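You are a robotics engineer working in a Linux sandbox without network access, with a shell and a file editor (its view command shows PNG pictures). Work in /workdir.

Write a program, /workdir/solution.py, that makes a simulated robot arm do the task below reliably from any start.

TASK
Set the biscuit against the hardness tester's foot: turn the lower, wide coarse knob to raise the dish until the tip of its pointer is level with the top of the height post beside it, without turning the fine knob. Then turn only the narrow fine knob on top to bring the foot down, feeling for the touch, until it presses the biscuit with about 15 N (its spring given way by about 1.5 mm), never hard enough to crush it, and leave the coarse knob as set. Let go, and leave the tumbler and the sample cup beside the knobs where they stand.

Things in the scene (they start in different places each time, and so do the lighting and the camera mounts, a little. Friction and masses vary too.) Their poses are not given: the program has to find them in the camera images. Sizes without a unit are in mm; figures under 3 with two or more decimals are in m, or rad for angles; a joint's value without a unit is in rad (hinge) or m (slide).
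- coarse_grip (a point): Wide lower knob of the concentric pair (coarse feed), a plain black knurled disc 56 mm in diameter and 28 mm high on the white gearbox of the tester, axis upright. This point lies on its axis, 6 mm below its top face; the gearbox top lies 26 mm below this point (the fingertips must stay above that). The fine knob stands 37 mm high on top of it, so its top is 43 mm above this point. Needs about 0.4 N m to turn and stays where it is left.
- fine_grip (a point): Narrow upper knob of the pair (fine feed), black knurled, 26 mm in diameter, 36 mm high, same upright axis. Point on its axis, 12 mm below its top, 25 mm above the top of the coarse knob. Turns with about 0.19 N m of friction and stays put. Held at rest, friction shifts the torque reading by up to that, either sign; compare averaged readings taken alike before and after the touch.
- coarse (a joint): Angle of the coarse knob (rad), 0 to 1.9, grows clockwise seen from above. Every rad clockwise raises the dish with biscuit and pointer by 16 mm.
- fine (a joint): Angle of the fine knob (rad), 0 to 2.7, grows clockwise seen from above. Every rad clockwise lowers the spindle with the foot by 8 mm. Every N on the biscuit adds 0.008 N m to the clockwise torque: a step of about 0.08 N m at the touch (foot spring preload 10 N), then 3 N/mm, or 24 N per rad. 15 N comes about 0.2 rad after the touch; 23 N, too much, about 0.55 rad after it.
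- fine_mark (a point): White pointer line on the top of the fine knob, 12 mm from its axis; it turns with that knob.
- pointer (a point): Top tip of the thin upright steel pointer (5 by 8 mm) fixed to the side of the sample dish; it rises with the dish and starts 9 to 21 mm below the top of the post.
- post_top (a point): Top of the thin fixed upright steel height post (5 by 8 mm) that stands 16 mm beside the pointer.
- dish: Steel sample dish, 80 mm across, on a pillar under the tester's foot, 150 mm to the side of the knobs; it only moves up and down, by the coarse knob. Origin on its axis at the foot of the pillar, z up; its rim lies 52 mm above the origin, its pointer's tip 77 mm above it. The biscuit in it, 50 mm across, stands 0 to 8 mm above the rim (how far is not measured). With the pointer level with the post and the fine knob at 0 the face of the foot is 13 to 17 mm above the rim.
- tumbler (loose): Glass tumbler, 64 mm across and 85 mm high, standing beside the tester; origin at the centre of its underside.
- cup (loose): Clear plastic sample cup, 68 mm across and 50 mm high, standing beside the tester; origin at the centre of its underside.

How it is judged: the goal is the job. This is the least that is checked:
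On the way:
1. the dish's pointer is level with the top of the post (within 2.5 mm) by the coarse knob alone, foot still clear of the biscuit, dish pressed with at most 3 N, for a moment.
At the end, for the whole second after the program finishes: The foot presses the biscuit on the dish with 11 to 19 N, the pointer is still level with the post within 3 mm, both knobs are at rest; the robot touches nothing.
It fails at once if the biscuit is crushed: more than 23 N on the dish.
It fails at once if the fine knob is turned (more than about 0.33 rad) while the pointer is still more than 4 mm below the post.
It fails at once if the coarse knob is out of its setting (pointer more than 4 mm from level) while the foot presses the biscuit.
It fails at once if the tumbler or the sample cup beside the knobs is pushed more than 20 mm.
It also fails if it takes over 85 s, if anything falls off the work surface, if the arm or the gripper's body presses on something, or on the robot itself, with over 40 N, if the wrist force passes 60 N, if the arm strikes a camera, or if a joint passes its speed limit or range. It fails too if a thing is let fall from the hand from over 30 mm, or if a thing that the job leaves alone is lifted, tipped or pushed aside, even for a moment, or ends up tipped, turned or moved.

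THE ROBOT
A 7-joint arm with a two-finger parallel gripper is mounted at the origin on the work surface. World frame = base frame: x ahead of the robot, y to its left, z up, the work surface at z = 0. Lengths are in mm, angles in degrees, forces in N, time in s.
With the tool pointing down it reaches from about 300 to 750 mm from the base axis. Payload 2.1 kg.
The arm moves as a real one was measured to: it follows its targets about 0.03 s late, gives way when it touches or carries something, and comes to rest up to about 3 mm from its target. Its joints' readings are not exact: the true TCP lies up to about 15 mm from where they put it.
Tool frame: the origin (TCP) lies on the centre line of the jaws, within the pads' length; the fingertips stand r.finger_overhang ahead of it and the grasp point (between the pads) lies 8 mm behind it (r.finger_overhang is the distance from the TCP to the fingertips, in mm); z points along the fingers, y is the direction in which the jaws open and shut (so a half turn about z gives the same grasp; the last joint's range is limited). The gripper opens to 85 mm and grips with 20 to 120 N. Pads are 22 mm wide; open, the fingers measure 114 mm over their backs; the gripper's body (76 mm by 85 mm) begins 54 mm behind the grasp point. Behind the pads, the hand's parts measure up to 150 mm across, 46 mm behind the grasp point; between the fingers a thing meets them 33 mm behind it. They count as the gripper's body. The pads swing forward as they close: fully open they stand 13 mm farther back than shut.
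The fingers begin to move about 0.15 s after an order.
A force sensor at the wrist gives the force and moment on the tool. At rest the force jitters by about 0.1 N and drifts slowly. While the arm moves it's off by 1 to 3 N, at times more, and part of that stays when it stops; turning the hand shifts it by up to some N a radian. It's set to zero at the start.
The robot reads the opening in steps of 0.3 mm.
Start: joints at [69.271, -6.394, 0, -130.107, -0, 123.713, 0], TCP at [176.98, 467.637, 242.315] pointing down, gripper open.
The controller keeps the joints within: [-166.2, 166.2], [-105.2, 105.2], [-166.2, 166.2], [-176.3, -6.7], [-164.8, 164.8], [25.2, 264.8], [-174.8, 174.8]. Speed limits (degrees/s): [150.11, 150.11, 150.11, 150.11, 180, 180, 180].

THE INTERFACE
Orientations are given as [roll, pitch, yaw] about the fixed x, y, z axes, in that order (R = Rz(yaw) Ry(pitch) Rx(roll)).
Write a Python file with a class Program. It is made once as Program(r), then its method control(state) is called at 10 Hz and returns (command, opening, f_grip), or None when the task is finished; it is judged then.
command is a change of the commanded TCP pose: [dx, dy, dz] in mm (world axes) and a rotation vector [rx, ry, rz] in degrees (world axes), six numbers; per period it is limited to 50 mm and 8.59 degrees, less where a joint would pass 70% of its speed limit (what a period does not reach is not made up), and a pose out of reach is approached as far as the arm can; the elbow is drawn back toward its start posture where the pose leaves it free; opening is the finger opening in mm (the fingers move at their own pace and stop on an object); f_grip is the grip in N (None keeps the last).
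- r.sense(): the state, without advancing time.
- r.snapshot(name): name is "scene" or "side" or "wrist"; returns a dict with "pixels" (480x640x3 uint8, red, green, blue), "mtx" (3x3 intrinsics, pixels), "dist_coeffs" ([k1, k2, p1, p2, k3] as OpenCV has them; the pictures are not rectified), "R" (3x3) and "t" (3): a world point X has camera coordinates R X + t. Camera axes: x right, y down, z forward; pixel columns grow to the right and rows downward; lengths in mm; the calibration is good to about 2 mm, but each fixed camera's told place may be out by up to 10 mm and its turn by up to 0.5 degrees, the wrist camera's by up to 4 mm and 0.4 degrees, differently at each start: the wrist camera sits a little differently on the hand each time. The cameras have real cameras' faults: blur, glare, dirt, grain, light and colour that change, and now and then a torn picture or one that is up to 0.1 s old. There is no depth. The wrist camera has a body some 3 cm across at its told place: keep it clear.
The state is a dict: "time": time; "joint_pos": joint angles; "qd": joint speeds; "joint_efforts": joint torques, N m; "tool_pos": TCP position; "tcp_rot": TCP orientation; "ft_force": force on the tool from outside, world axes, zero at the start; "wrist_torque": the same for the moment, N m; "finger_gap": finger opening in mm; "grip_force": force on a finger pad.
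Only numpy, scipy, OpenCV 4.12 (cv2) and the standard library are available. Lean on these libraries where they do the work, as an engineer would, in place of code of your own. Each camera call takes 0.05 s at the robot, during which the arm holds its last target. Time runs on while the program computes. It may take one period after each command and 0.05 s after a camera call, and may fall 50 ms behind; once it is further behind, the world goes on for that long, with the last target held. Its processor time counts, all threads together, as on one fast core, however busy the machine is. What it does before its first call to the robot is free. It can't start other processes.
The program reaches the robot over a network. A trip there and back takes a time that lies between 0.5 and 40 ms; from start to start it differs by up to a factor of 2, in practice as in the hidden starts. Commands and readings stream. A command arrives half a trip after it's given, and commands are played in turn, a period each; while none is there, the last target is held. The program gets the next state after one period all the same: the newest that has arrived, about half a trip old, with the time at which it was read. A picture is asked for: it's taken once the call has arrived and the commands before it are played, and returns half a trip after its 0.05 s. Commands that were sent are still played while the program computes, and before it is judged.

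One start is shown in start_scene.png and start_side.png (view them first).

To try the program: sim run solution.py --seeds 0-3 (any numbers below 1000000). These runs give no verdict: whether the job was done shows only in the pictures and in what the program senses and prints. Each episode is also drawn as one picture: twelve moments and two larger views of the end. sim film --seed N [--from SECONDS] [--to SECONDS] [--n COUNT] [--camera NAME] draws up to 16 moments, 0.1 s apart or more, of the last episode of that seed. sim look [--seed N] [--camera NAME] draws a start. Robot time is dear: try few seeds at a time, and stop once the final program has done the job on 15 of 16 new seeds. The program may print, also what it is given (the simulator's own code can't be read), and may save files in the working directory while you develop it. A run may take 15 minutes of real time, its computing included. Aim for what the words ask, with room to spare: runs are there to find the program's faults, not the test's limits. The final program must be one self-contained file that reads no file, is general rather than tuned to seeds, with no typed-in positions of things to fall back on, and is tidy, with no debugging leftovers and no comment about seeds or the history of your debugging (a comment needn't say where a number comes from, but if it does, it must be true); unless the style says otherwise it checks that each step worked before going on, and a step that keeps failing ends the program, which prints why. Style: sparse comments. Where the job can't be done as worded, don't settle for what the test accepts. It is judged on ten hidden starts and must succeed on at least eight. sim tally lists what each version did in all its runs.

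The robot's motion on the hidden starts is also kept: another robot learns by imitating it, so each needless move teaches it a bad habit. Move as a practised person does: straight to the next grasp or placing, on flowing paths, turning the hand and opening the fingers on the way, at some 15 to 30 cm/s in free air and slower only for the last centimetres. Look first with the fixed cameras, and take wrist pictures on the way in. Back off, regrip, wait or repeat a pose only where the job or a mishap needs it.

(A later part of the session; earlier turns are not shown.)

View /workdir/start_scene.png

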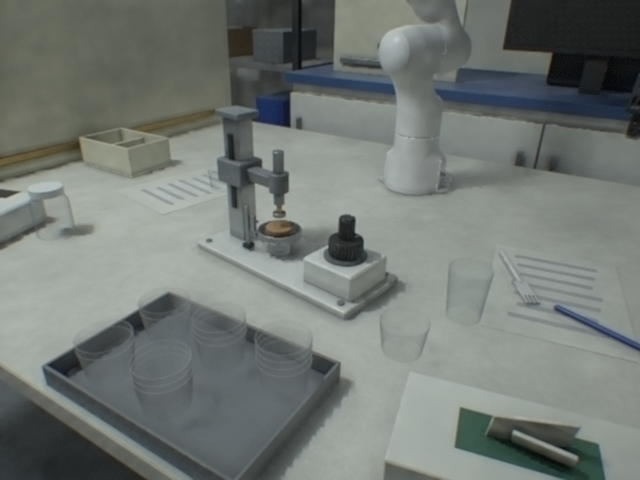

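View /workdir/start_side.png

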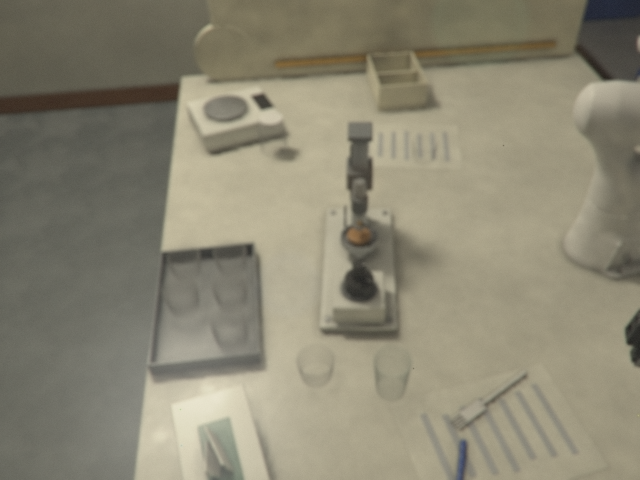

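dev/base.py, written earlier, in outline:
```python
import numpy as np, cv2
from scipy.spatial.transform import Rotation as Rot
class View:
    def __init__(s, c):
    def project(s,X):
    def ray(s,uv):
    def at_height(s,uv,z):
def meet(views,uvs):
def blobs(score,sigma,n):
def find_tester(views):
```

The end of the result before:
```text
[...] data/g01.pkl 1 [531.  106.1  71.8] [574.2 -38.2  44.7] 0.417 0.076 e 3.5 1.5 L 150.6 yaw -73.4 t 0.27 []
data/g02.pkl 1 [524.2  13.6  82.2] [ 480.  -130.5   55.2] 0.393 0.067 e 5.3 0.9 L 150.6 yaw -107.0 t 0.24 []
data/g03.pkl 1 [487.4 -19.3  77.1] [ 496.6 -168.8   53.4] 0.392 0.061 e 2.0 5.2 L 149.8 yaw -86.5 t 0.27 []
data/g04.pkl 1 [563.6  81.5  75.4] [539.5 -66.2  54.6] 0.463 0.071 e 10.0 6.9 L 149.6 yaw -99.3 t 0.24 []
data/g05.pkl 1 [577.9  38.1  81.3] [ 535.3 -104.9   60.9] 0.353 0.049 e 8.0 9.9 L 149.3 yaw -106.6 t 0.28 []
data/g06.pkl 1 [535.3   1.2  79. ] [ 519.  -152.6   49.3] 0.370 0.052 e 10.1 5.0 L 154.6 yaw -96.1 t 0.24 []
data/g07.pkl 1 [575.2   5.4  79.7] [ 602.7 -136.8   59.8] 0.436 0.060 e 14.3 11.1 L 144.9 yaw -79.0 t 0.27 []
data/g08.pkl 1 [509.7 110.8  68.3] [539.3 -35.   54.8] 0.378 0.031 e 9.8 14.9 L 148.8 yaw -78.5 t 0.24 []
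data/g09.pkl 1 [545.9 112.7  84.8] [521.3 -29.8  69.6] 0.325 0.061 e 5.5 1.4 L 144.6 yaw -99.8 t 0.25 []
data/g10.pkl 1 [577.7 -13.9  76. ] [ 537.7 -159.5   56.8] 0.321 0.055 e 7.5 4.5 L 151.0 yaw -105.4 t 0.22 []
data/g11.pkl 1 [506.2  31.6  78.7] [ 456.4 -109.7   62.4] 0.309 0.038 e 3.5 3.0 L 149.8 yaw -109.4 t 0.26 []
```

```bash
cd /workdir; cat dev/base.py > dev/survey.py; cat >> dev/survey.py <<'E'
import pickle
def hand(yaw,tilt=0):
    return Rot.from_euler('z',yaw,degrees=True)*Rot.from_euler('y',-tilt,degrees=True)*Rot.from_euler('x',180,degrees=True)
class Program:
    def __init__(s,r):
        s.r=r; s.st=r.sense(); s.p=np.array(s.st['tool_pos']); s.R=Rot.from_euler('xyz',s.st['tcp_rot'],degrees=True)
        s.g=s.run(); s.pics=[]; s.log=[]
    def control(s,st):
        s.st=st; s.log.append((st,s.p.copy())); return next(s.g,None)
    def to(s,p,R):
        d=np.r_[p-s.p,(R*s.R.inv()).as_rotvec(degrees=True)]; s.p=p; s.R=R; return d,85,None
    def move(s,p,R):
        p0,R0=s.p,s.R; w=(R*R0.inv()).as_rotvec()
        n=int(max(np.linalg.norm(p-p0)/20,np.degrees(np.linalg.norm(w))/4.5,6))
        for i in range(1,n+1):
            u=i/n; u=u*u*(3-2*u)
            yield s.to(p0+(p-p0)*u,Rot.from_rotvec(w*u)*R0)
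        for i in range(3): yield s.to(s.p,s.R)
    def run(s):
        V=[s.r.snapshot(n) for n in('scene','side')]
        _,k,b=find_tester([View(v) for v in V])[0]; k=k[0]; b=b[0]
        a=np.degrees(np.arctan2(*(b-k)[1::-1])); u=(b-k)*[1,1,0]; u/=np.linalg.norm(u); n=np.array([-u[1],u[0],0]); o=k*[1,1,0]
        for du,dn,z,yaw,tilt in [(0,-30,200,70,25),(0,-20,190,40,25),(0,0,180,15,30),(0,0,180,0,30),(40,40,190,-20,30),(0,0,190,0,10),(0,0,170,30,0),(0,0,170,80,0)]:
            yield from s.move(o+du*u+dn*n+[0,0,z],hand(a+yaw,tilt))
            s.pics.append((s.r.snapshot('wrist'),s.st)); print(np.round(s.st['joint_pos']),np.round(s.st['tool_pos']-s.p,1),np.round(s.st['ft_force'],1),np.round(s.st['wrist_torque'],3))
        pickle.dump(dict(V=V,pics=s.pics,k=k,b=b,log=s.log),open('data/s_%d_%d.pkl'%(k[0],k[1]),'wb'))
E
sim run dev/survey.py --seeds 0-1; ls data
cat > dev/m.py <<'E'
import pickle,glob,cv2,numpy as np
for i,f in enumerate(sorted(glob.glob('data/s_*'))):
    d=pickle.load(open(f,'rb')); T=[p[0]['pixels'][...,::-1] for p in d['pics']]; T.append(d['V'][0]['pixels'][...,::-1])
    cv2.imwrite(f'pics/sv{i}.png',np.vstack([np.hstack(T[j:j+3]) for j in(0,3,6)]))
E
python3 dev/m.py
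```

```text
seed 0: ran (11.84 s)
  peaks (forces smoothed over 0.04 s; joint_speed as a share of its limit): {'wrist_N': 1.9, 'joint_speed': 0.48}
  printed:
    [   8.   -8.   -3. -145.  -37.  150.   75.] [-0.6  0.4  0.1] [ 1.5 -3.3  0.6] [ 0.308  0.296 -0.055]
    [   7.    0.    2. -134.  -35.  133.  103.] [ 0.9  0.3 -0.6] [ 0.5 -3.9  1. ] [ 0.414  0.051 -0.041]
    [  10.   12.    0. -119.  -33.  117.  125.] [ 0.9  0.5 -0.5] [-0.5 -4.3  1. ] [ 0.511 -0.182 -0.033]
    [  13.   16.   -3. -112.  -27.  110.  133.] [ 0.7  0.6 -0. ] [-0.7 -4.   1.1] [ 0.469 -0.337 -0.025]
    [ 10.  25.  -7. -97. -19. 100. 140.] [ 1.2  1.2 -0.6] [-1.6 -4.1  1. ] [ 0.331 -0.492 -0.017]
    [   6.    7.   -4. -121.  -11.  124.  119.] [0.  0.7 0.1] [-0.9 -4.5  0.4] [ 0.056 -0.183 -0.029]
    [   1.    6.   -2. -126.    0.  132.   80.] [-0.4  0.7  0.2] [ 0.2 -4.6  0.3] [-0.13  -0.129 -0.037]
    [  -2.    6.    1. -126.   -0.  132.   30.] [-0.4  0.5  0.2] [ 1.8 -3.1 -0.1] [-0.059 -0.138 -0.028]
seed 1: ran (11.42 s)
  peaks (forces smoothed over 0.04 s; joint_speed as a share of its limit): {'wrist_N': 1.87, 'joint_speed': 0.64}
  printed:
    [  17.  -11.   -7. -152.  -26.  163.   37.] [-0.4  0.1  0.2] [-2.3  0.3 -0.4] [ 0.08   0.515 -0.018]
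    [   9.   -6.    6. -143.  -37.  149.   79.] [ 0.1  0.7 -0.3] [-2.5  1.2 -0.8] [ 0.368  0.399 -0.022]
    [  13.    4.    8. -131.  -43.  132.  110.] [ 0.4  0.6 -0.6] [-2.6  1.5 -0.6] [ 0.601  0.23  -0.044]
    [  18.    8.    5. -124.  -37.  123.  119.] [ 0.5  0.4 -0.1] [-2.7  2.1 -0.5] [ 0.663  0.058 -0.043]
    [  20.   20.   -1. -106.  -29.  110.  126.] [ 0.8  1.2 -0.8] [-2.   3.  -0.7] [ 0.667 -0.17  -0.05 ]
    [  15.    4.    0. -126.  -13.  130.   97.] [-0.3  0.3  0.1] [-2.7  2.  -0.1] [ 0.252 -0.039 -0.041]
    [  11.    6.    0. -127.   -0.  133.   55.] [ 0.1  0.3 -0.4] [-2.4  0.9  0.2] [ 0.045 -0.07  -0.026]
    [   9.    6.    2. -127.   -0.  133.    5.] [ 0.1  0.4 -0.4] [-1.8 -0.1  0.1] [ 0.029 -0.022 -0.004]
seed 0 drawn, picture: /workdir/pics/film_14_0.png
seed 1 drawn, picture: /workdir/pics/film_14_1.png
2 run
g00.pkl
g01.pkl
g02.pkl
g03.pkl
g04.pkl
g05.pkl
g06.pkl
g07.pkl
g08.pkl
g09.pkl
g10.pkl
g11.pkl
s_531_106.pkl
s_544_-5.pkl
```

View /workdir/pics/sv0.png

View /workdir/pics/sv1.png

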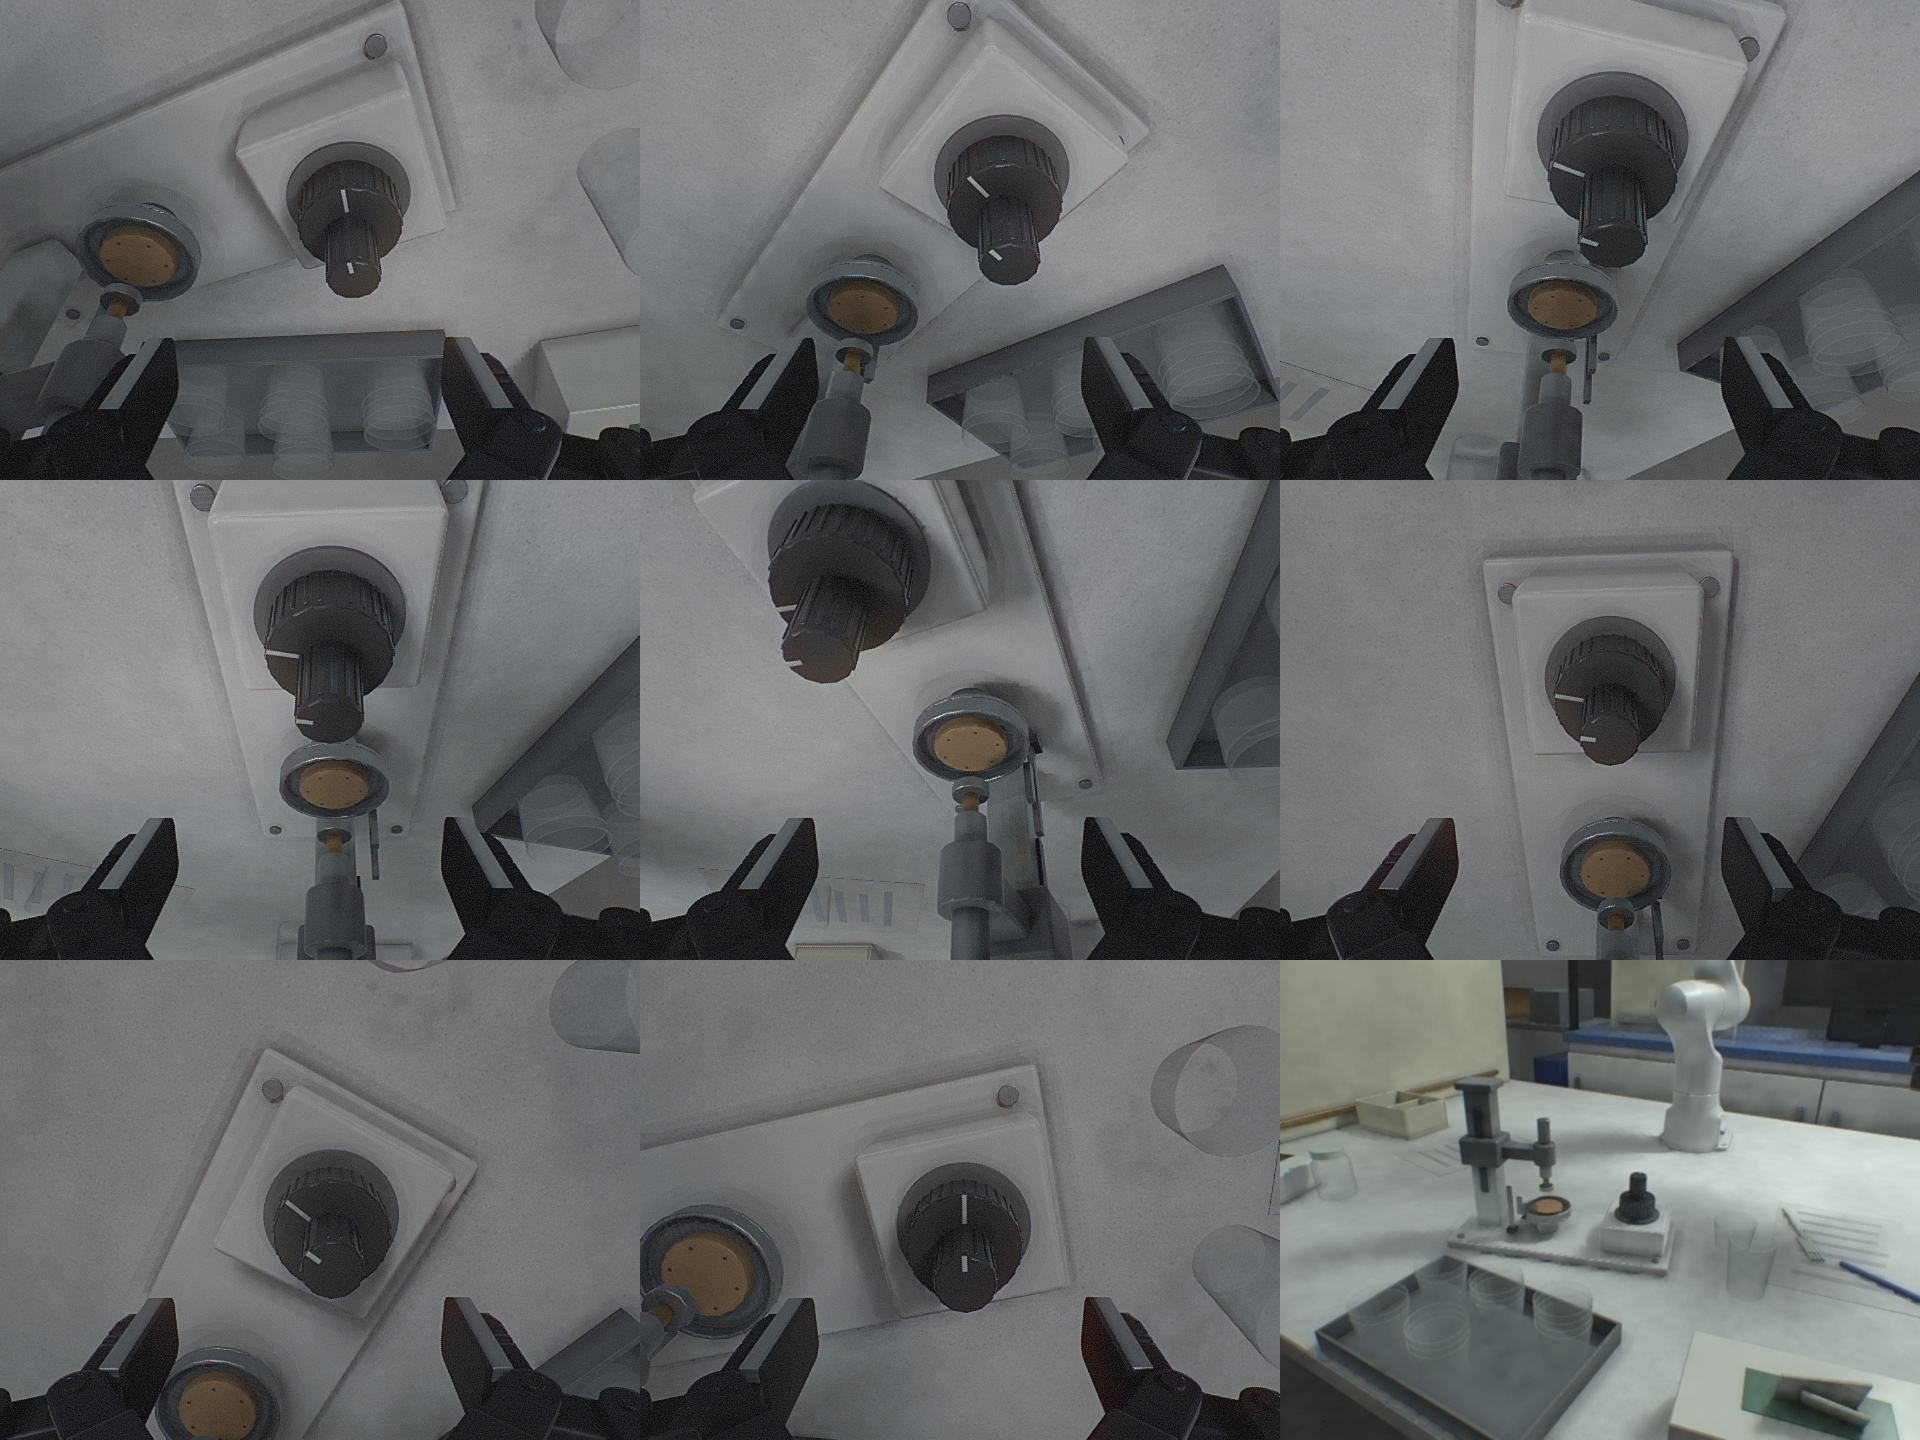

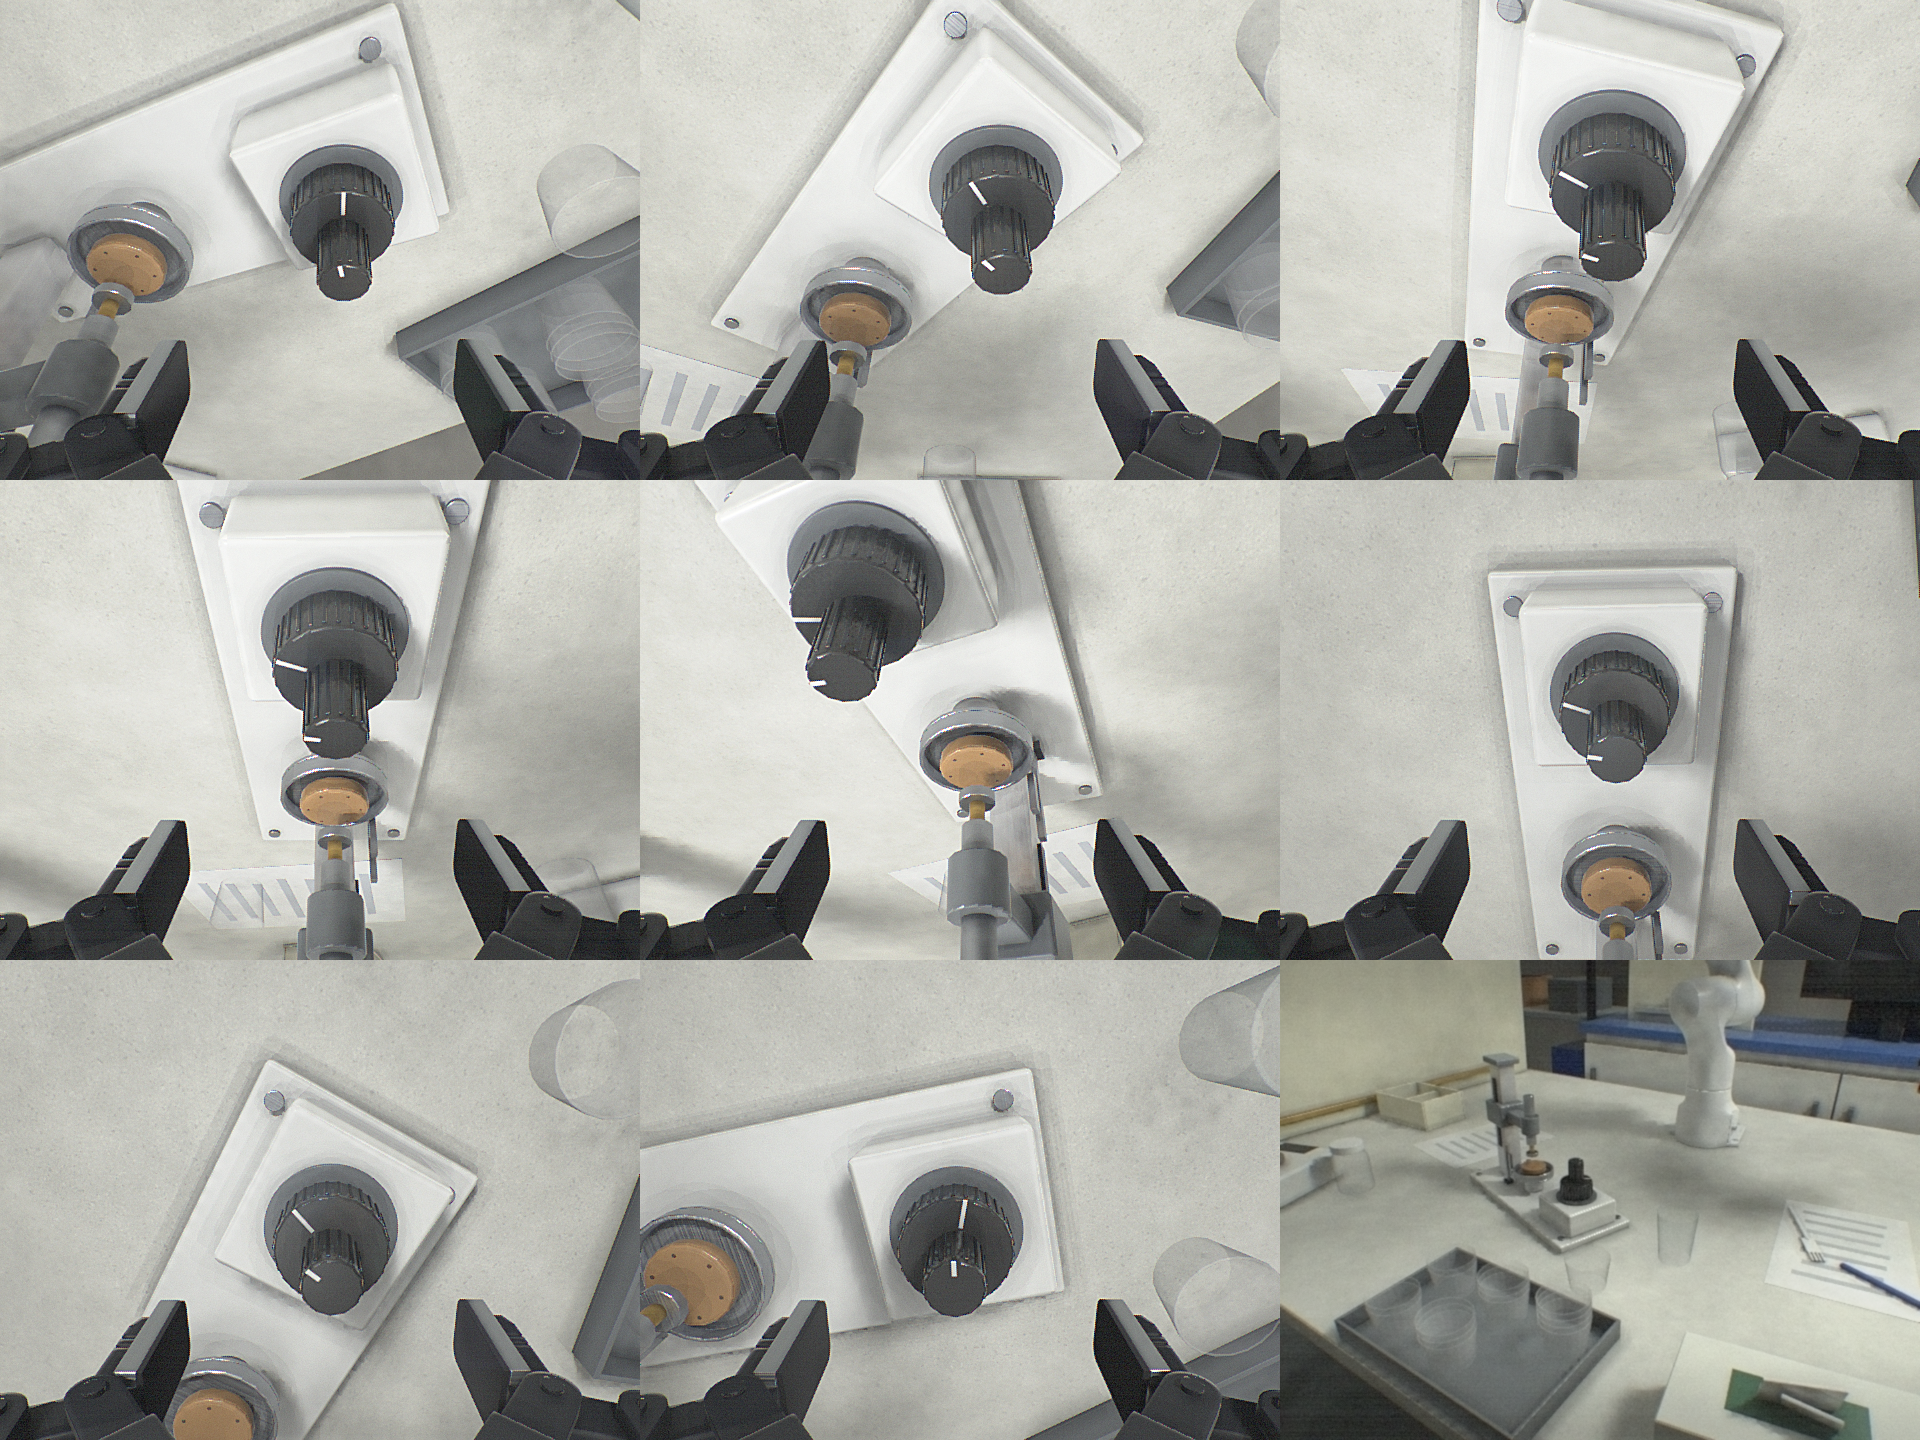

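```bash
cd /workdir; cat > dev/m2.py <<'E'
import pickle,glob,cv2,numpy as np
rows=[]
for i,f in enumerate(sorted(glob.glob('data/s_*'))):
    d=pickle.load(open(f,'rb')); T=[p[0]['pixels'][...,::-1] for p in d['pics']]
    row=[]
    for j,(u,v) in [(1,(195,310)),(2,(265,310)),(3,(335,310)),(4,(360,245))]:
        c=T[j][v:v+125,u:u+70].astype(float); c=np.clip(c*230/np.percentile(c,98),0,255).astype(np.uint8)
        row.append(cv2.resize(c,None,fx=6,fy=6,interpolation=cv2.INTER_CUBIC))
    rows.append(np.hstack(row))
cv2.imwrite('pics/z.png',np.vstack(rows))
E
python3 dev/m2.py
```

View /workdir/pics/z.png

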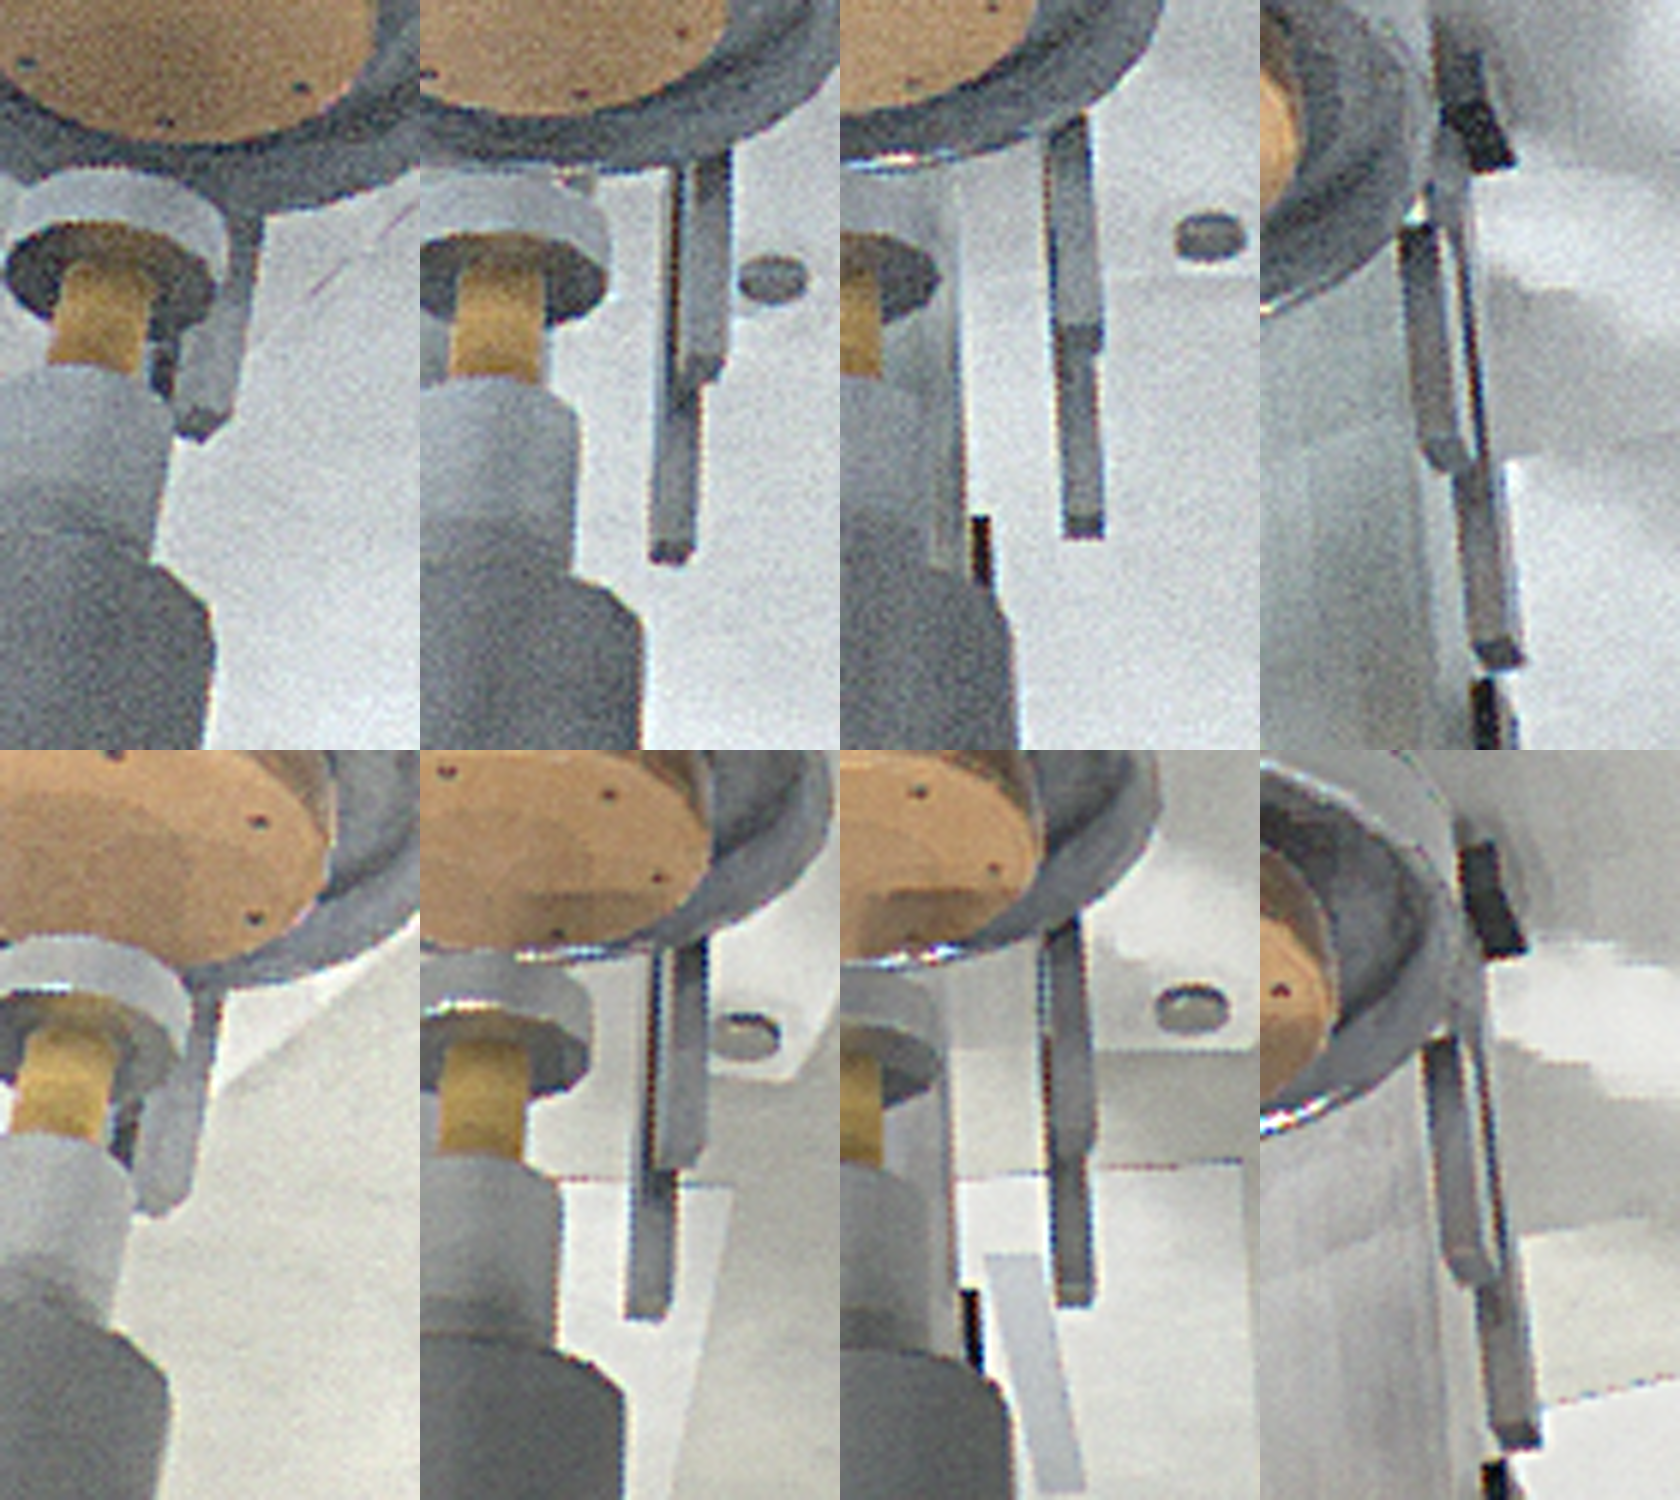

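```bash
cd /workdir; cat > dev/tri.py <<'E'
import sys,pickle; sys.path.insert(0,'dev')
from base import *
np.set_printoptions(precision=1,suppress=True)
def go(f,P):
    d=pickle.load(open(f,'rb')); V=[View(p[0]) for p in d['pics']]
    X={k:meet([V[i] for i in o],list(o.values())) for k,o in P.items()}
    o=X['fine'][0]*[1,1,0]; u=X['bisc'][0]-o; u[2]=0; u/=np.linalg.norm(u); M=np.array([u,[-u[1],u[0],0],[0,0,1]])
    print(o,np.degrees(np.arctan2(u[1],u[0])))
    for k,(x,e) in X.items(): print(k,M@(x-o),'%.1f'%(e/len(P[k])))
go('data/s_544_-5.pkl',dict(fine={0:(344,279),1:(361,271),2:(334,258),3:(336,257),4:(203,198),5:(337,281),6:(332,329),7:(314,328)},
 bisc={0:(125,267),1:(214,324),2:(279,325),3:(334,324),4:(336,284),5:(337,408)},
 b1={0:(370,47),1:(315,25),3:(211,35),5:(233,126),6:(274,140),7:(362,140)},b2={3:(457,31),5:(433,122),2:(466,64)},
 b3={0:(66,311),1:(91,323),3:(274,353),5:(272,469),2:(199,342)},b4={3:(394,353),5:(400,468),4:(445,310),2:(320,358)},
 c1={0:(393,4),5:(209,90),6:(271,100),7:(388,109)},c2={1:(503,139),5:(456,88),6:(477,212),7:(422,328)},
 g1={3:(220,60),5:(242,125),1:(345,57),0:(397,95)},g2={3:(450,58),5:(424,125),1:(480,170)},g3={3:(247,219),5:(251,286),0:(230,155),1:(235,190),7:(210,201)},g4={3:(421,220),5:(412,284),4:(357,145)},
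 ptr={2:(308,377.5),4:(394.8,331.7),1:(221.7,384.5)},post={2:(302.5,402.5),3:(373.7,400.3),4:(402,358.7)},
 foot={0:(113,301),1:(208,356),2:(276,359),3:(334,360),4:(337,323),5:(337,441)}))
go('data/s_531_106.pkl',dict(fine={0:(353,275),1:(370,263),2:(337,245),3:(329,240),4:(181,180),5:(331,264),6:(337,314),7:(325,286+39)},
 bisc={0:(137,255),1:(223,307),2:(282,306),3:(333,306),4:(330,267),5:(335,392)},
 b1={0:(375,45),1:(319,16),3:(203,17),5:(226,114),6:(272,129),7:(368,136)},
 b3={0:(73,314),1:(97,324),3:(275,350),5:(273,466),2:(202,341)},b4={3:(397,349),5:(403,464),4:(445,304),2:(324,356)},
 ptr={2:(265+283/6-.5,310+370/6-.5),4:(360+190/6-.5,245+455/6-.5),1:(195+200/6-.5,310+424/6-.5),3:(335+238/6-.5,310+338/6-.5)},post={2:(265+251/6-.5,310+552/6-.5),3:(335+244/6-.5,310+526/6-.5),4:(360+237/6-.5,245+653/6-.5)},
 foot={0:(121,302),1:(214,354),2:(279,357),3:(334,357),4:(331,315),5:(335,436)}))
E
python3 dev/tri.py
```

```text
[551.1 -11.2   0. ] -108.56410586451543
fine [  0.    0.  133.7] 1.7
bisc [149.2  -0.   71.1] 0.8
b1 [-40.6 -58.5  23. ] 1.4
b2 [-38.4  63.1  20. ] 1.0
b3 [134.7 -47.9 116.3] 19.0
b4 [275.9  59.5  26.1] 0.9
c1 [-59.3 -71.8  11.8] 1.5
c2 [-58.9  74.8  18.1] 1.4
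g1 [-49.2 -47.1  64.2] 1.1
g2 [-47.9  47.9  66.3] 1.2
g3 [ 44.  -48.8  67.7] 1.5
g4 [48.5 48.4 66.9] 0.9
ptr [183.2  29.3  94.2] 0.9
post [201.2  28.8 106. ] 0.5
foot [147.3  -0.4 100.5] 1.0
[536.1 111.4   0. ] -71.46201613456468
fine [  0.    0.  133.5] 1.6
bisc [148.7  -0.   61.4] 0.8
b1 [-39.3 -58.5  23.1] 1.7
b3 [136.5 -45.8 118.2] 19.2
b4 [276.7  61.2  26.1] 0.9
ptr [183.1  29.8  91.5] 0.5
post [198.6  29.4 108.2] 0.1
foot [146.3  -0.  102.5] 0.6
```

```bash
cd /workdir; cat > dev/geo.py <<'E'
import sys,pickle; sys.path.insert(0,'dev')
from base import *
from scipy.optimize import least_squares
from scipy.ndimage import map_coordinates
np.set_printoptions(precision=2,suppress=True,linewidth=150)
G=dict(rc=36,zc0=66,zc1=69,rk=28,rf=13,rd=40,hd=12,rim=68,ub0=-60,ub1=295,nb=75,zb=16,g=50,up=183,npt=30,uq=199,nq=30,zq=108,dp=25,zf=100,rfoot=12,rh=17,zh=125,rs=10)
def outline(c,r,z0,z1,eye,n,top=True,bottom=True):
    d=eye[:2]-c; a=np.arctan2(d[1],d[0]); h=np.arccos(r/np.hypot(*d)); P=[];T=[]
    def arc(t,z): P.append(np.c_[c[0]+r*np.cos(t),c[1]+r*np.sin(t),t*0+z]); T.append(np.c_[-np.sin(t),np.cos(t),t*0])
    if bottom: arc(a+np.linspace(-h,h,n),z0)
    if top: arc(a+np.linspace(h,2*np.pi-h,n),z1)
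    m=int(min((z1-z0)/3,8)) if 0 else (8 if z1-z0>20 else 0)
    for s in(1,-1):
        z=np.linspace(z0,z1,m+2)[1:-1]; P.append(np.c_[z*0+c[0]+r*np.cos(a+s*h),z*0+c[1]+r*np.sin(a+s*h),z]); T.append(np.outer(z*0+s,[0,0,1]))
    return np.vstack(P),np.vstack(T)
def line(a,b,n):
    a=np.array(a,float);b=np.array(b,float); return a+np.outer(np.linspace(.1,.9,n),b-a),np.tile((b-a)/np.linalg.norm(b-a),(n,1))
def model(g,eye):
    O=np.zeros(2);D=np.array([150.,0])
    cyl=[(O,g['rc'],g['zc0'],g['zc1']),(O,g['rk'],70,98),(O,g['rf'],99,135),(D,g['rd'],g['rim']-g['hd'],g['rim']),(D,g['rfoot'],g['zf']-5,g['zf']),(D,g['rh'],g['zh'],g['zh']+35),(D,g['rs'],g['zh']-15,g['zh'])]
    E=[outline(*cyl[0],eye,30),outline(*cyl[1],eye,20,bottom=False),outline(*cyl[2],eye,20,bottom=False),outline(*cyl[3],eye,30),outline(*cyl[5],eye,10,top=False)]
    for u,n,z in((g['up'],g['npt'],g['rim']+g['dp']),(g['uq'],g['nq'],g['zq'])):
        s=np.sign(n-eye[1])
        E+=[line((u+4*s,n-2.5,z-20),(u+4*s,n-2.5,z),8),line((u-4*s,n+2.5,z),(u-4*s,n+2.5,z-20),8),line((u+4,n-2.5,z),(u+4,n+2.5,z),5)]
    P=np.vstack([e[0] for e in E]);T=np.vstack([e[1] for e in E]); vis=np.ones(len(P),bool)
    for c,r,z0,z1 in cyl:
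        d=eye-P; t0=np.maximum((z0-1-P[:,2])/d[:,2],0); t1=(z1-.01-P[:,2])/d[:,2]
        t=np.clip(((c-P[:,:2])*d[:,:2]).sum(1)/(d[:,:2]**2).sum(1),t0,np.maximum(t1,t0))
        vis&=~((t1>0)&(np.linalg.norm(P[:,:2]+t[:,None]*d[:,:2]-c,axis=1)<r-.3))
    return P,T,vis
def pose(x): return Rot.from_euler('xyz',x[3:6],degrees=True).as_matrix(),x[:3]
def proj(v,x,g,eye):
    R,t=pose(x); P,T,vis=model(g,eye); a=v.project(P@R.T+t); b=v.project((P+T)@R.T+t)-a; b/=np.linalg.norm(b,axis=1)[:,None]
    return a,np.c_[-b[:,1],b[:,0]],vis
def find(v,a,n,vis,w):
    L=cv2.GaussianBlur(np.log(v.img.mean(2)+15),(0,0),.8); s=np.arange(-w,w+.01,.25); tt=np.c_[n[:,1],-n[:,0]]
    pr=sum(map_coordinates(L,((a+k*tt)[:,None]+s[:,None]*n[:,None]).T[::-1],order=3,mode='nearest').T for k in(-1,0,1))/3
    gr=np.abs(np.gradient(pr,axis=1))*4; i=(gr*np.exp(-(s/w)**2)).argmax(1); 
    for _ in range(4):
        r=np.arange(len(i)); i=np.clip(i,1,len(s)-2); i=i+(gr[r,i+1]>gr[r,i])-1*(gr[r,i-1]>gr[r,i])
    i=np.clip(i,0,len(s)-1); m=gr[np.arange(len(i)),i]
    ok=vis&(m>.03)&(a[:,1]>2)&(a[:,1]<477)&(a[:,0]>2)&(a[:,0]<637)&((a[:,1]<335)|((a[:,0]>190)&(a[:,0]<440)))
    return a+s[i,None]*n,ok
free=['rc','zc0','zc1','rk','rf','rd','hd','up','npt','uq','nq','rh']; per=['rim','zq','zh']
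S=[('data/s_544_-5.pkl',[551.1,-11.2,-1,0,0,-108.6],(69,106,125)),('data/s_531_106.pkl',[536.1,111.4,-1,0,0,-71.5],(66,108,125))]
V=[];X=[];sid=[]
for k,(f,x,_) in enumerate(S):
    for p in pickle.load(open(f,'rb'))['pics']: V.append(View(p[0]));X.append(x);sid.append(k)
X0=np.array(X,float); p=np.r_[[G[k] for k in free],np.ravel([s[2] for s in S]),X0.ravel()].astype(float); nf=len(free); p0=p.copy()
def unpack(p,i):
    g=dict(G); g.update(zip(free,p)); g.update(zip(per,p[nf+3*sid[i]:])); return g,p[nf+6+6*i:nf+12+6*i]
from scipy.sparse import lil_matrix
for w in(12,8,5,4,3,2.5,2,2):
    M=[]
    for i,v in enumerate(V):
        g,x=unpack(p,i); R,t=pose(x); eye=R.T@(v.eye-t); a,n,vis=proj(v,x,g,eye); q,ok=find(v,a,n,vis,w); M.append((eye,q,n,ok))
    def res(p):
        o=[]
        for i,v in enumerate(V):
            g,x=unpack(p,i); eye,q,n,ok=M[i]; o.append(((proj(v,x,g,eye)[0]-q)*n).sum(1)[ok])
        o.append((p-p0)[:nf+6]*(3 if w>5 else .1)); o.append((p-p0)[nf+6:]*np.tile([.05,.05,.05,.5,.5,.2],16)); o.append([20*(p[3]-28.3),20*(p[5]-40)])
        return np.concatenate(o)
    r=least_squares(res,p,loss='cauchy',f_scale=max(w/5,.5),max_nfev=6); p=r.x
    print(w,np.median(abs(r.fun)),dict(zip(free,p.round(2).tolist())),p[nf:nf+6])
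print(p[nf+6:].reshape(-1,6))
T=[]
for i,v in enumerate(V):
    g,x=unpack(p,i); a,n,vis=proj(v,x,g,M[i][0]); im=cv2.resize(v.img[...,::-1],None,fx=3,fy=3,interpolation=cv2.INTER_CUBIC)
    for q,k in zip(a,M[i][3]):
        if k: cv2.circle(im,tuple(np.round(q*3+1).astype(int)),1,(0,0,255),-1)
    T.append(im)
cv2.imwrite('pics/z.png',np.hstack([T[2][200:1400,700:1300],T[3][200:1400,700:1300],T[10][150:1350,700:1300]]))
E
time python3 dev/geo.py
```

View /workdir/pics/z.png

```text
12 0.6276155534097143 {'rc': 35.71, 'zc0': 67.22, 'zc1': 70.6, 'rk': 27.5, 'rf': 12.49, 'rd': 39.57, 'hd': 13.27, 'up': 184.3, 'npt': 29.29, 'uq': 199.5, 'nq': 29.72, 'rh': 17.02} [ 67.77 106.82 124.52  65.33 108.39 124.5 ]
8 0.31650756423161786 {'rc': 35.75, 'zc0': 67.36, 'zc1': 71.16, 'rk': 27.49, 'rf': 12.49, 'rd': 39.51, 'hd': 14.25, 'up': 186.05, 'npt': 29.57, 'uq': 200.23, 'nq': 29.91, 'rh': 17.19} [ 68.01 107.23 123.95  65.34 108.45 124.2 ]
5 0.24802368758803717 {'rc': 35.77, 'zc0': 67.38, 'zc1': 71.09, 'rk': 27.45, 'rf': 12.47, 'rd': 39.52, 'hd': 14.32, 'up': 186.24, 'npt': 29.66, 'uq': 200.44, 'nq': 29.86, 'rh': 17.25} [ 68.01 107.35 123.8   65.38 108.46 124.08]
4 0.22150183732302728 {'rc': 35.74, 'zc0': 67.45, 'zc1': 70.51, 'rk': 27.31, 'rf': 12.43, 'rd': 39.54, 'hd': 13.93, 'up': 186.59, 'npt': 29.77, 'uq': 202.21, 'nq': 29.89, 'rh': 17.24} [ 66.55 105.13 122.6   63.66 105.82 122.69]
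3 0.21878920714481737 {'rc': 35.82, 'zc0': 67.39, 'zc1': 70.37, 'rk': 27.31, 'rf': 12.47, 'rd': 39.56, 'hd': 14.0, 'up': 186.63, 'npt': 29.87, 'uq': 202.33, 'nq': 29.94, 'rh': 17.27} [ 66.59 105.13 122.5   63.8  105.91 122.57]
2.5 0.22852249618573528 {'rc': 35.87, 'zc0': 67.28, 'zc1': 70.34, 'rk': 27.34, 'rf': 12.51, 'rd': 39.57, 'hd': 14.1, 'up': 186.57, 'npt': 29.9, 'uq': 202.43, 'nq': 29.94, 'rh': 17.29} [ 66.93 105.55 122.86  64.02 106.14 122.61]
2 0.23047239704217362 {'rc': 35.9, 'zc0': 67.26, 'zc1': 70.27, 'rk': 27.35, 'rf': 12.52, 'rd': 39.57, 'hd': 14.13, 'up': 186.59, 'npt': 29.91, 'uq': 202.35, 'nq': 29.94, 'rh': 17.29} [ 66.98 105.63 122.75  64.15 106.3  122.59]
2 0.23647533482505423 {'rc': 35.91, 'zc0': 67.26, 'zc1': 70.26, 'rk': 27.35, 'rf': 12.53, 'rd': 39.57, 'hd': 14.14, 'up': 186.59, 'npt': 29.93, 'uq': 202.39, 'nq': 29.96, 'rh': 17.29} [ 67.04 105.7  122.73  64.1  106.23 122.59]
[[ 553.18   -9.41   -0.2     0.82   -0.2  -108.81]
 [ 553.02  -10.49   -0.37    0.82   -0.01 -108.74]
 [ 552.4   -11.41   -0.64    0.58    0.07 -108.8 ]
 [ 552.1   -12.18   -0.92    0.68    0.13 -108.85]
 [ 550.82  -13.46   -0.95    0.68    0.16 -108.84]
 [ 552.24  -12.98   -0.94    0.77    0.02 -108.82]
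 [ 552.99  -13.29   -1.34    0.88   -0.19 -108.73]
 [ 553.88  -12.13   -0.82    1.35   -0.3  -108.8 ]
 [ 539.64  111.94   -0.31    1.     -0.6   -71.27]
 [ 537.83  111.8    -0.75    0.91   -0.48  -71.17]
 [ 536.69  112.13   -1.05    0.77   -0.44  -71.23]
 [ 536.56  112.36   -1.19    0.86   -0.4   -71.27]
 [ 535.96  111.31   -1.67    0.79   -0.42  -71.28]
 [ 537.17  111.27   -1.17    0.89   -0.54  -71.38]
 [ 538.26  109.57   -1.66    0.91   -0.7   -71.39]
 [ 540.84  109.88   -1.34    1.3    -0.55  -71.4 ]]

real	4m31.784s
user	4m47.832s
sys	0m1.344s
```

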